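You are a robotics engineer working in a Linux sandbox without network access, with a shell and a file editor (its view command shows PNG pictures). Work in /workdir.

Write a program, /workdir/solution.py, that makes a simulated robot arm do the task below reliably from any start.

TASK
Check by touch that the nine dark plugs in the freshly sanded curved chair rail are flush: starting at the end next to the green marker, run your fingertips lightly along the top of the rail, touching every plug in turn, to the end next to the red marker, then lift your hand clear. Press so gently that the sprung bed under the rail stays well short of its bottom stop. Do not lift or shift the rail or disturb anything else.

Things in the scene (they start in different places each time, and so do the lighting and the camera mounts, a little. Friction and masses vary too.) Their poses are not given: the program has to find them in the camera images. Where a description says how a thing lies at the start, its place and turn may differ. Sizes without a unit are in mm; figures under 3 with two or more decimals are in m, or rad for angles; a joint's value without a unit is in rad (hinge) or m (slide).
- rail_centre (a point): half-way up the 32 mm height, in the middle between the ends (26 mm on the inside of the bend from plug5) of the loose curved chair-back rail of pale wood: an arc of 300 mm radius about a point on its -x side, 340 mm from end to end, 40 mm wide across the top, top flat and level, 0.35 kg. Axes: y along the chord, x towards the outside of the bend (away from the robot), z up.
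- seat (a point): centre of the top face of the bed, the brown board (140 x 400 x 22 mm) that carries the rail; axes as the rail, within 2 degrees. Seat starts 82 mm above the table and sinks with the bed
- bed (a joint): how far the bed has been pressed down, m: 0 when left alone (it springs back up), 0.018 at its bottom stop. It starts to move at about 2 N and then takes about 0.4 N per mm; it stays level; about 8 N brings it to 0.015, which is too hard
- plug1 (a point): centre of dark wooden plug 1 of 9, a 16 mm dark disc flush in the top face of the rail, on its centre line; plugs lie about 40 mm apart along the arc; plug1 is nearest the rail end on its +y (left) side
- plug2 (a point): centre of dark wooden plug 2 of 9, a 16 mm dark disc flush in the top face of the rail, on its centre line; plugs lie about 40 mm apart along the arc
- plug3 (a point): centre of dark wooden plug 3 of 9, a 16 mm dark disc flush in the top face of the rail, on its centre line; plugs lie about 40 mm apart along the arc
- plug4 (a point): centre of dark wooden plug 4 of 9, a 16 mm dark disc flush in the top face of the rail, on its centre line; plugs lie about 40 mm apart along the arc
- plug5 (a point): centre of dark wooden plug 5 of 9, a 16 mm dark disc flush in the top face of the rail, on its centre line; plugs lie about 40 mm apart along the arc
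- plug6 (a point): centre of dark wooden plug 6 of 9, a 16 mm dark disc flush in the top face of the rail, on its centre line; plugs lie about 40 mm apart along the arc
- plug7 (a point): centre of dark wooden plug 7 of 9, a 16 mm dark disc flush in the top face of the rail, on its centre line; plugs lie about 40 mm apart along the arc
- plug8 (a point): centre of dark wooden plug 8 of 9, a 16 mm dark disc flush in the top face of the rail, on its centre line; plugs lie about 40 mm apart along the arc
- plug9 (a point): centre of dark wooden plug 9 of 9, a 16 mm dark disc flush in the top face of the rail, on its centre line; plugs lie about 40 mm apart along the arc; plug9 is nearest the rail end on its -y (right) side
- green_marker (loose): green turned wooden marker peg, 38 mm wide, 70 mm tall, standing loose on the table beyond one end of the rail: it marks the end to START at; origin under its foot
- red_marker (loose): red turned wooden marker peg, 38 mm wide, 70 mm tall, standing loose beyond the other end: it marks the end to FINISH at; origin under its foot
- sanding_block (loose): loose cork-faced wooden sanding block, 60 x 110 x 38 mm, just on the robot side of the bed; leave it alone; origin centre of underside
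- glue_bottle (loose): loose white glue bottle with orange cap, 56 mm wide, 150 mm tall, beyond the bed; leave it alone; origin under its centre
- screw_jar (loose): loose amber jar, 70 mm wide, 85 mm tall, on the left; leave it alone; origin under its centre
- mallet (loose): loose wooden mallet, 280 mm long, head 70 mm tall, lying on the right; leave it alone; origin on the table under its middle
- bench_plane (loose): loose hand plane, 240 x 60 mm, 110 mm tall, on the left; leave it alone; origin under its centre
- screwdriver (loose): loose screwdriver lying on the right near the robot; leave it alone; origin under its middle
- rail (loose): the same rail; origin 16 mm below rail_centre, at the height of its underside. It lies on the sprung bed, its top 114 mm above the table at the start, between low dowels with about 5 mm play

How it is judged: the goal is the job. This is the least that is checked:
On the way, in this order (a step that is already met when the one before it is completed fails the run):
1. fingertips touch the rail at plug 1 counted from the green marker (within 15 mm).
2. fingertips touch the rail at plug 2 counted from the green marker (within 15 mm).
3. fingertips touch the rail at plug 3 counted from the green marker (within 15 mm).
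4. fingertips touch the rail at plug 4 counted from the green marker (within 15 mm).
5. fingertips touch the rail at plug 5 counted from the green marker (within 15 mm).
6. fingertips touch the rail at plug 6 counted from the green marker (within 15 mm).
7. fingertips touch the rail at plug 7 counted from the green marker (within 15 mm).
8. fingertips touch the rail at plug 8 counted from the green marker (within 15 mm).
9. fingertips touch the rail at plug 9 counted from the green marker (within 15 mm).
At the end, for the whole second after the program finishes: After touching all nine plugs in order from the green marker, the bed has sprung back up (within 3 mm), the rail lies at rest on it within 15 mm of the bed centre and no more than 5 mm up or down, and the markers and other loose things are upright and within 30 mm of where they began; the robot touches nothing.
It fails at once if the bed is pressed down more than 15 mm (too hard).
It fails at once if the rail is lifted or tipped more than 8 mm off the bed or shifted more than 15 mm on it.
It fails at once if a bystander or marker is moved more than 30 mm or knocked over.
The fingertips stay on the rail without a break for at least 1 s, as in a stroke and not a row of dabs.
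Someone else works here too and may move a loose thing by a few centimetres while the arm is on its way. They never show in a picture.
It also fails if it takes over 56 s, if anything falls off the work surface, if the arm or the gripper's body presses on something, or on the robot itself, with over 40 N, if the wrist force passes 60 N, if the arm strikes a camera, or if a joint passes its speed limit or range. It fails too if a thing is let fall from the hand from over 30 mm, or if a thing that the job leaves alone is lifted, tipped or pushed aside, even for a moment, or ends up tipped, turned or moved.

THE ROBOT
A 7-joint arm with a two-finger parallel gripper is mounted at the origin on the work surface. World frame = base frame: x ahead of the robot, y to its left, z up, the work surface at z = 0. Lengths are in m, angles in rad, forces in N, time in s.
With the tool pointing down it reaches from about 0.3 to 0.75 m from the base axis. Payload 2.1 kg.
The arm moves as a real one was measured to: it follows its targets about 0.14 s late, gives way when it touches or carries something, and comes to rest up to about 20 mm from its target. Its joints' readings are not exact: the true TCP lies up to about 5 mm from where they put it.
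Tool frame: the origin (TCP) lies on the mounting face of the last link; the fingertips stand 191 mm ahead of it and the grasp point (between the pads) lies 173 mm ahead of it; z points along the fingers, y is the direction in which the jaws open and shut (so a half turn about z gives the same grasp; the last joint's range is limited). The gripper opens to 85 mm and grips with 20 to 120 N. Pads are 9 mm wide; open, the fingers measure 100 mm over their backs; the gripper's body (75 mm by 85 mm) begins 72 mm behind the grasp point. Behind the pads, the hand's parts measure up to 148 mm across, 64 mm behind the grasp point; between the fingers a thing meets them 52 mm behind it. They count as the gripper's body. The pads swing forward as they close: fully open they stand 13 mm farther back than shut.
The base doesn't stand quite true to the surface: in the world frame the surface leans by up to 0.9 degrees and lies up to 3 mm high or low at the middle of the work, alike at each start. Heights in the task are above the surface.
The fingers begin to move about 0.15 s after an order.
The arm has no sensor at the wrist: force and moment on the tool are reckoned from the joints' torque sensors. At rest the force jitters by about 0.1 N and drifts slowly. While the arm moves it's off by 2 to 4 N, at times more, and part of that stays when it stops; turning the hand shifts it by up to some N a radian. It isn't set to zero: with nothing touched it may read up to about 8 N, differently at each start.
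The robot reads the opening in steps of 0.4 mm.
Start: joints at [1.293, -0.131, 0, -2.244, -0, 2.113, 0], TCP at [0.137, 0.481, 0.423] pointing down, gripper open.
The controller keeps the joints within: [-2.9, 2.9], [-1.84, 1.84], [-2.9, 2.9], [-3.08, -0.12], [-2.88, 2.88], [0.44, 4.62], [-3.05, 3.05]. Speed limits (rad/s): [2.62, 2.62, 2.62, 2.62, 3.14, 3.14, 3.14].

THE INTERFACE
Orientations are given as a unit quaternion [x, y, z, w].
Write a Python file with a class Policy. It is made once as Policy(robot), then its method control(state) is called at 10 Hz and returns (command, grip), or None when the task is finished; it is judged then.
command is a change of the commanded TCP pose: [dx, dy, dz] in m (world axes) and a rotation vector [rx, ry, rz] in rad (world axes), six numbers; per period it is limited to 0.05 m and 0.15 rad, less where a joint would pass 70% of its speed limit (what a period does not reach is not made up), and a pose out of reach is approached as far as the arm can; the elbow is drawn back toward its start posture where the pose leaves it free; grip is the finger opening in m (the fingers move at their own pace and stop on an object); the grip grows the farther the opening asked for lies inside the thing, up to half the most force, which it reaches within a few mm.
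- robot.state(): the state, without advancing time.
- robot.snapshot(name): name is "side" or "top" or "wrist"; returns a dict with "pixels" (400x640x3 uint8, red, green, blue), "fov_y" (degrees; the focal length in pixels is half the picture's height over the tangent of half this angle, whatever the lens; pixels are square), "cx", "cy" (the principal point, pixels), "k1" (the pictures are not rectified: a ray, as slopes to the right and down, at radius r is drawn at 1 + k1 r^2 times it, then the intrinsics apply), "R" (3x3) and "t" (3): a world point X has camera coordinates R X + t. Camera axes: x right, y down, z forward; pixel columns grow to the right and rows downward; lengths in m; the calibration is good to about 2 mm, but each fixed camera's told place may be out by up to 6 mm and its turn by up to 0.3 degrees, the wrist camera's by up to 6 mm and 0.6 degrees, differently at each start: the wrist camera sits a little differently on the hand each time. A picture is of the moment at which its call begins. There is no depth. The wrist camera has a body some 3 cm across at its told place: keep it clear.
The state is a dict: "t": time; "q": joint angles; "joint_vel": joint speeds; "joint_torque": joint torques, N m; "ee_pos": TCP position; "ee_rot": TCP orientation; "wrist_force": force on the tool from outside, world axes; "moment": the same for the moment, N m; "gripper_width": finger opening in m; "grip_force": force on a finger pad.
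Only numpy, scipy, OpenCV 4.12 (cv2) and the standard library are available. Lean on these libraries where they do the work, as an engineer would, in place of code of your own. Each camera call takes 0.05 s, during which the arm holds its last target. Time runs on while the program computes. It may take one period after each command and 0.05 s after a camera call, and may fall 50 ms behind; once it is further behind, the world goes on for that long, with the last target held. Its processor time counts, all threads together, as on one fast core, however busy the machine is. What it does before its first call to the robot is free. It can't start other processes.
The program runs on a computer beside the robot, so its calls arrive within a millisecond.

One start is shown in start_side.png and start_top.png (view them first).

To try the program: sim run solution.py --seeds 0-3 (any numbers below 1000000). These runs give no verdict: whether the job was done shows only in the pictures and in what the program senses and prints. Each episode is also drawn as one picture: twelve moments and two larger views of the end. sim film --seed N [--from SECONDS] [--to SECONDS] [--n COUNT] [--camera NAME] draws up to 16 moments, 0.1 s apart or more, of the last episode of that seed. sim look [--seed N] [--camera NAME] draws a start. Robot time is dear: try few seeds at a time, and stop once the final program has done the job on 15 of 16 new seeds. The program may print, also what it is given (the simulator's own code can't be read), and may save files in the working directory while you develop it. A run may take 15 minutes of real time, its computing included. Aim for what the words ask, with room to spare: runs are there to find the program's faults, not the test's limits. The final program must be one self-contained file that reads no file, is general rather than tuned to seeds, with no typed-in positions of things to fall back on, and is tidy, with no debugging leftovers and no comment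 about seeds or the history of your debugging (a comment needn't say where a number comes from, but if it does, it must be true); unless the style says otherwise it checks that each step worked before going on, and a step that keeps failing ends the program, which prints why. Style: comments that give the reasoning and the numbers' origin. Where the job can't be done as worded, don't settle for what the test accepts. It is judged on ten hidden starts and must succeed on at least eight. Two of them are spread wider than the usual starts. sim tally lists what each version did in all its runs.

View /workdir/start_side.png

View /workdir/start_top.png

```bash
cd /workdir; ls -la; sim --help; sim run --help; sim look --help; sim film --help; nproc
```

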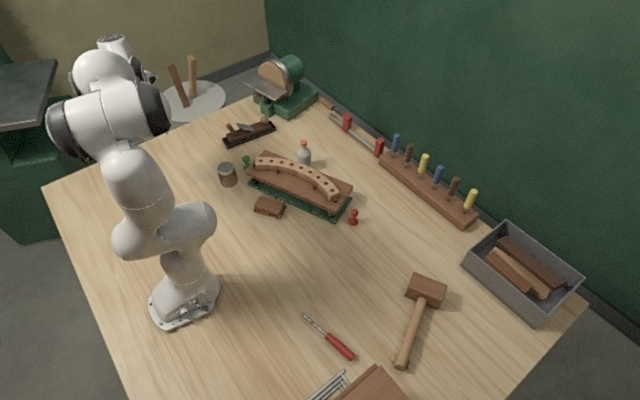

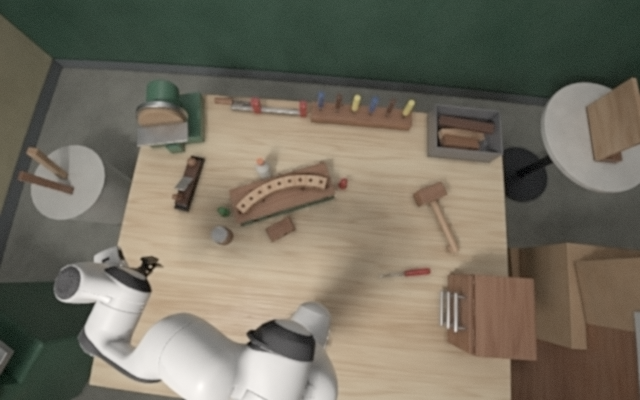

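```text
total 672
drwxr-xr-x  3 agent agent   4096 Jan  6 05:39 .
drwxr-xr-x 23 root  root    4096 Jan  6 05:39 ..
drwxr-xr-x  2 agent agent   4096 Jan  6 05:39 pics
-rw-r--r--  1 agent agent 356113 Jan  1  1970 start_side.png
-rw-r--r--  1 agent agent 315586 Jan  1  1970 start_top.png
usage: sim [-h] {run,look,film,tally} ...

positional arguments:
  {run,look,film,tally}

options:
  -h, --help            show this help message and exit
usage: sim run [-h] [--seeds SEEDS] [--film] program

positional arguments:
  program

options:
  -h, --help     show this help message and exit
  --seeds SEEDS
  --film
usage: sim look [-h] [--seed SEED] [--camera CAMERA]

options:
  -h, --help       show this help message and exit
  --seed SEED
  --camera CAMERA
usage: sim film [-h] [--seed SEED] [--from START] [--to STOP] [--n N]
                [--camera CAMERA]

options:
  -h, --help       show this help message and exit
  --seed SEED
  --from START
  --to STOP
  --n N
  --camera CAMERA
4
```

```bash
cd /workdir; for s in 1 2 3 4 5 6; do sim look --seed $s --camera top; done; sim look --seed 1 --camera wrist; ls pics; sim tally; python3 -c "import cv2,scipy;print(cv2.__version__,scipy.__version__)"; python3 -c "import matplotlib"
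```

```text
picture: /workdir/pics/look_1.png
picture: /workdir/pics/look_2.png
picture: /workdir/pics/look_3.png
picture: /workdir/pics/look_4.png
picture: /workdir/pics/look_5.png
picture: /workdir/pics/look_6.png
picture: /workdir/pics/look_7.png
look_1.png
look_2.png
look_3.png
look_4.png
look_5.png
look_6.png
look_7.png
no runs yet
4.12.0 1.16.1
Traceback (most recent call last):
  File "<string>", line 1, in <module>
    import matplotlib
ModuleNotFoundError: No module named 'matplotlib'
```

```bash
cd /workdir; python3 -c "
import cv2,numpy as np
I=[cv2.imread(f'pics/look_{i}.png') for i in range(1,8)]
print([i.shape for i in I])
I.append(I[0]*0)
cv2.imwrite('m.png',np.vstack([np.hstack(I[i:i+2]) for i in range(0,8,2)]))"
```

View /workdir/m.png

```text
[(400, 640, 3), (400, 640, 3), (400, 640, 3), (400, 640, 3), (400, 640, 3), (400, 640, 3), (400, 640, 3)]
```

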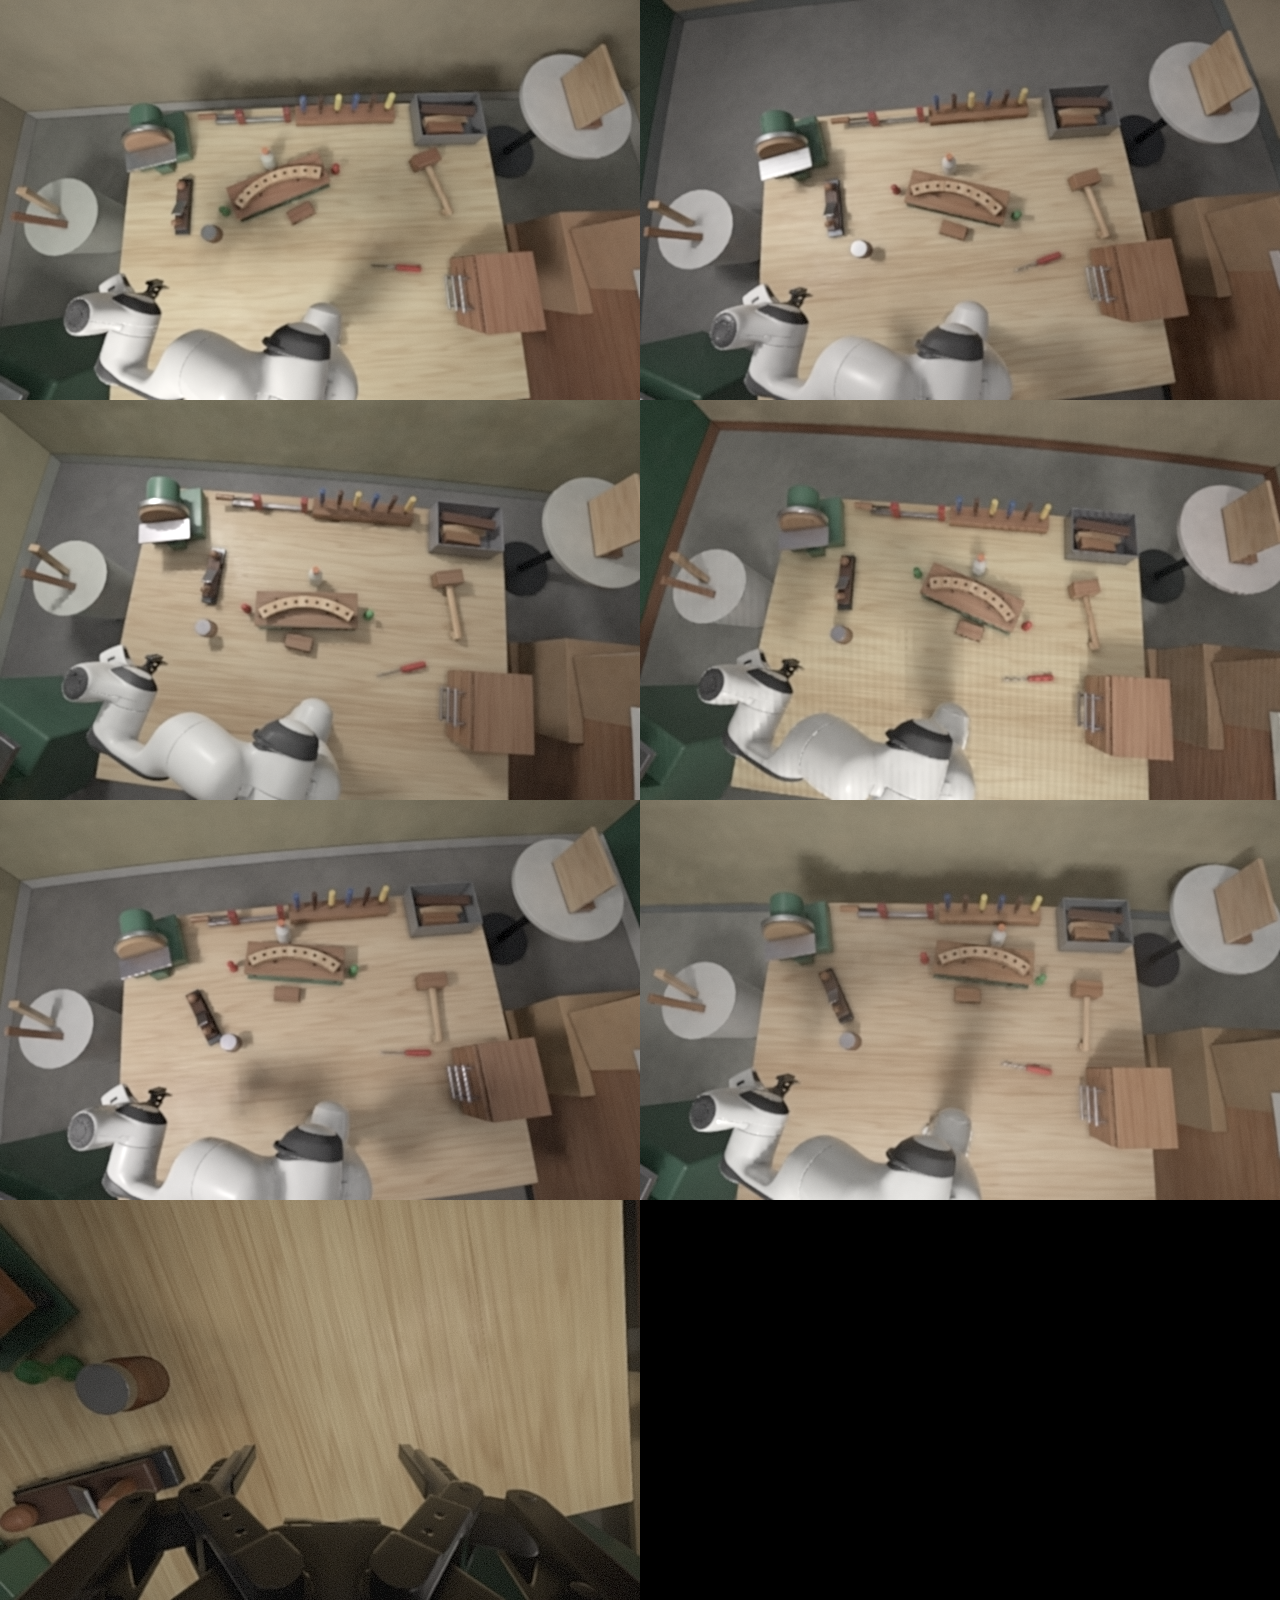

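```bash
cd /workdir; mkdir -p d; cat > snap.py <<'E'
import pickle,os,numpy as np
class Policy:
    def __init__(s,r): s.r=r
    def control(s,st):
        o={n:s.r.snapshot(n) for n in('top','side','wrist')}; o['st']=st
        k=int(o['top']['pixels'].sum())
        pickle.dump(o,open(f'/workdir/d/s_{k}.pkl','wb')); print(k)
        return None
E
sim run snap.py --seeds 1-6; ls d; python3 -c "
import pickle,glob,numpy as np
from scipy.spatial.transform import Rotation as Ro
np.set_printoptions(precision=4,suppress=True)
for f in glob.glob('d/s_*')[:3]:
  o=pickle.load(open(f,'rb'));st=o['st'];print(st)
  for n in('top','side','wrist'):
    c=o[n];R=np.array(c['R']);C=-R.T@c['t'];print(n,{k:v for k,v in c.items() if k not in('pixels','R','t')},C,R[2])
  Rt=Ro.from_quat(st['ee_rot']).as_matrix();print(Rt,Rt.T@(C-st['ee_pos']),Rt.T@R.T,sep='\n')
"
```

```text
seed 1: ran (1.45 s)
  peaks (forces smoothed over 0.04 s; joint_speed as a share of its limit): {'wrist_N': 0.05, 'joint_speed': 0.0}
  printed:
    93318303
seed 2: ran (1.45 s)
  peaks (forces smoothed over 0.04 s; joint_speed as a share of its limit): {'wrist_N': 0.05, 'joint_speed': 0.0}
  printed:
    84172382
seed 3: ran (1.45 s)
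  peaks (forces smoothed over 0.04 s; joint_speed as a share of its limit): {'wrist_N': 0.05, 'joint_speed': 0.0}
  printed:
    87477818
seed 4: ran (1.45 s)
  peaks (forces smoothed over 0.04 s; joint_speed as a share of its limit): {'wrist_N': 0.05, 'joint_speed': 0.0}
  printed:
    90346926
seed 5: ran (1.45 s)
  peaks (forces smoothed over 0.04 s; joint_speed as a share of its limit): {'wrist_N': 0.05, 'joint_speed': 0.0}
  printed:
    88046687
seed 6: ran (1.45 s)
  peaks (forces smoothed over 0.04 s; joint_speed as a share of its limit): {'wrist_N': 0.05, 'joint_speed': 0.0}
  printed:
    93237241
6 run
s_84172382.pkl
s_87477818.pkl
s_88046687.pkl
s_90346926.pkl
s_93237241.pkl
s_93318303.pkl
{'t': 0.0, 'q': array([ 1.293 , -0.1315, -0.    , -2.2448, -0.    ,  2.1125, -0.    ]), 'joint_vel': array([ 0.0001, -0.0013, -0.0008,  0.0009,  0.0008, -0.0007, -0.0002]), 'joint_torque': array([ -0.5036, -26.3137,  -0.5884,  21.9758,   0.6697,   1.6621,
         0.2785]), 'ee_pos': array([0.1371, 0.4806, 0.4224]), 'ee_rot': array([ 0.7982,  0.6024, -0.0003,  0.0003]), 'wrist_force': array([-0.0596,  3.288 ,  0.1768]), 'moment': array([ 0.4633, -0.0074,  0.3441]), 'grip_force': 0.0, 'gripper_width': 0.08536}
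top {'fov_y': 67.36172401385144, 'cx': 314.7280924557846, 'cy': 200.339941965315, 'k1': -0.05023337886624593} [ 0.2318 -0.0251  1.2134] [ 0.2232  0.0049 -0.9748]
side {'fov_y': 55.54510008706314, 'cx': 316.7880191574489, 'cy': 198.3493827158095, 'k1': 0.004777738527589} [-0.0259 -0.6825  1.104 ] [ 0.387   0.5126 -0.7665]
wrist {'fov_y': 71.14639618885002, 'cx': 321.91894732939727, 'cy': 201.73657364221333, 'k1': 0.012495980362572589} [0.1275 0.4167 0.4027] [ 0.0659  0.2219 -0.9728]
[[ 0.2743  0.9617 -0.0002]
 [ 0.9617 -0.2743 -0.0008]
 [-0.0008  0.     -1.    ]]
[-0.064   0.0083  0.0197]
[[ 0.0002  0.9727  0.2322]
 [-1.     -0.0003  0.0025]
 [ 0.0025 -0.2322  0.9727]]
{'t': 0.0, 'q': array([ 1.293 , -0.1314, -0.    , -2.2448,  0.    ,  2.1125,  0.    ]), 'joint_vel': array([ 0.0002,  0.0017, -0.0005, -0.0013,  0.0002, -0.0016, -0.0004]), 'joint_torque': array([  0.8652, -25.4078,   0.7492,  21.6387,   0.7963,   1.9286,
        -0.0492]), 'ee_pos': array([0.1371, 0.4806, 0.4224]), 'ee_rot': array([ 0.7982,  0.6024, -0.0003,  0.0002]), 'wrist_force': array([1.4047, 1.0759, 2.2436]), 'moment': array([ 0.1462, -0.139 , -0.0391]), 'grip_force': 0.0, 'gripper_width': 0.08536}
top {'fov_y': 67.36172401385144, 'cx': 314.7280924557846, 'cy': 200.339941965315, 'k1': -0.05023337886624593} [ 0.2183 -0.01    1.2267] [ 0.2125  0.0146 -0.9771]
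side {'fov_y': 55.54510008706314, 'cx': 316.7880191574489, 'cy': 198.3493827158095, 'k1': 0.004777738527589} [-0.0464 -0.6606  1.091 ] [ 0.4036  0.4946 -0.7697]
wrist {'fov_y': 71.14639618885002, 'cx': 321.91894732939727, 'cy': 201.73657364221333, 'k1': 0.012495980362572589} [0.1275 0.4167 0.4027] [ 0.0659  0.2219 -0.9728]
[[ 0.2743  0.9616 -0.0003]
 [ 0.9616 -0.2743 -0.0008]
 [-0.0008 -0.     -1.    ]]
[-0.064   0.0083  0.0197]
[[ 0.0002  0.9727  0.2322]
 [-1.     -0.0004  0.0026]
 [ 0.0026 -0.2322  0.9727]]
{'t': 0.0, 'q': array([ 1.293 , -0.1314, -0.    , -2.2448, -0.    ,  2.1125,  0.    ]), 'joint_vel': array([ 0.0016,  0.0012,  0.0017, -0.0019,  0.0015,  0.0007, -0.0001]), 'joint_torque': array([  0.1708, -28.1158,   0.1106,  24.6254,   0.4855,   2.6827,
        -0.0833]), 'ee_pos': array([0.137 , 0.4806, 0.4224]), 'ee_rot': array([ 0.7982,  0.6024, -0.0003,  0.0003]), 'wrist_force': array([-0.1844,  0.0207, -3.0759]), 'moment': array([ 0.0851,  0.2201, -0.0081]), 'grip_force': 0.0, 'gripper_width': 0.08536}
top {'fov_y': 67.36172401385144, 'cx': 314.7280924557846, 'cy': 200.339941965315, 'k1': -0.05023337886624593} [0.2042 0.006  1.2279] [ 0.2412 -0.0209 -0.9702]
side {'fov_y': 55.54510008706314, 'cx': 316.7880191574489, 'cy': 198.3493827158095, 'k1': 0.004777738527589} [-0.0301 -0.6669  1.1282] [ 0.3986  0.4835 -0.7793]
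wrist {'fov_y': 71.14639618885002, 'cx': 321.91894732939727, 'cy': 201.73657364221333, 'k1': 0.012495980362572589} [0.1275 0.4168 0.4027] [ 0.0659  0.2219 -0.9728]
[[ 0.2742  0.9617 -0.0002]
 [ 0.9617 -0.2742 -0.0008]
 [-0.0008  0.     -1.    ]]
[-0.064   0.0083  0.0197]
[[ 0.0003  0.9727  0.2322]
 [-1.     -0.0003  0.0025]
 [ 0.0025 -0.2322  0.9727]]
```

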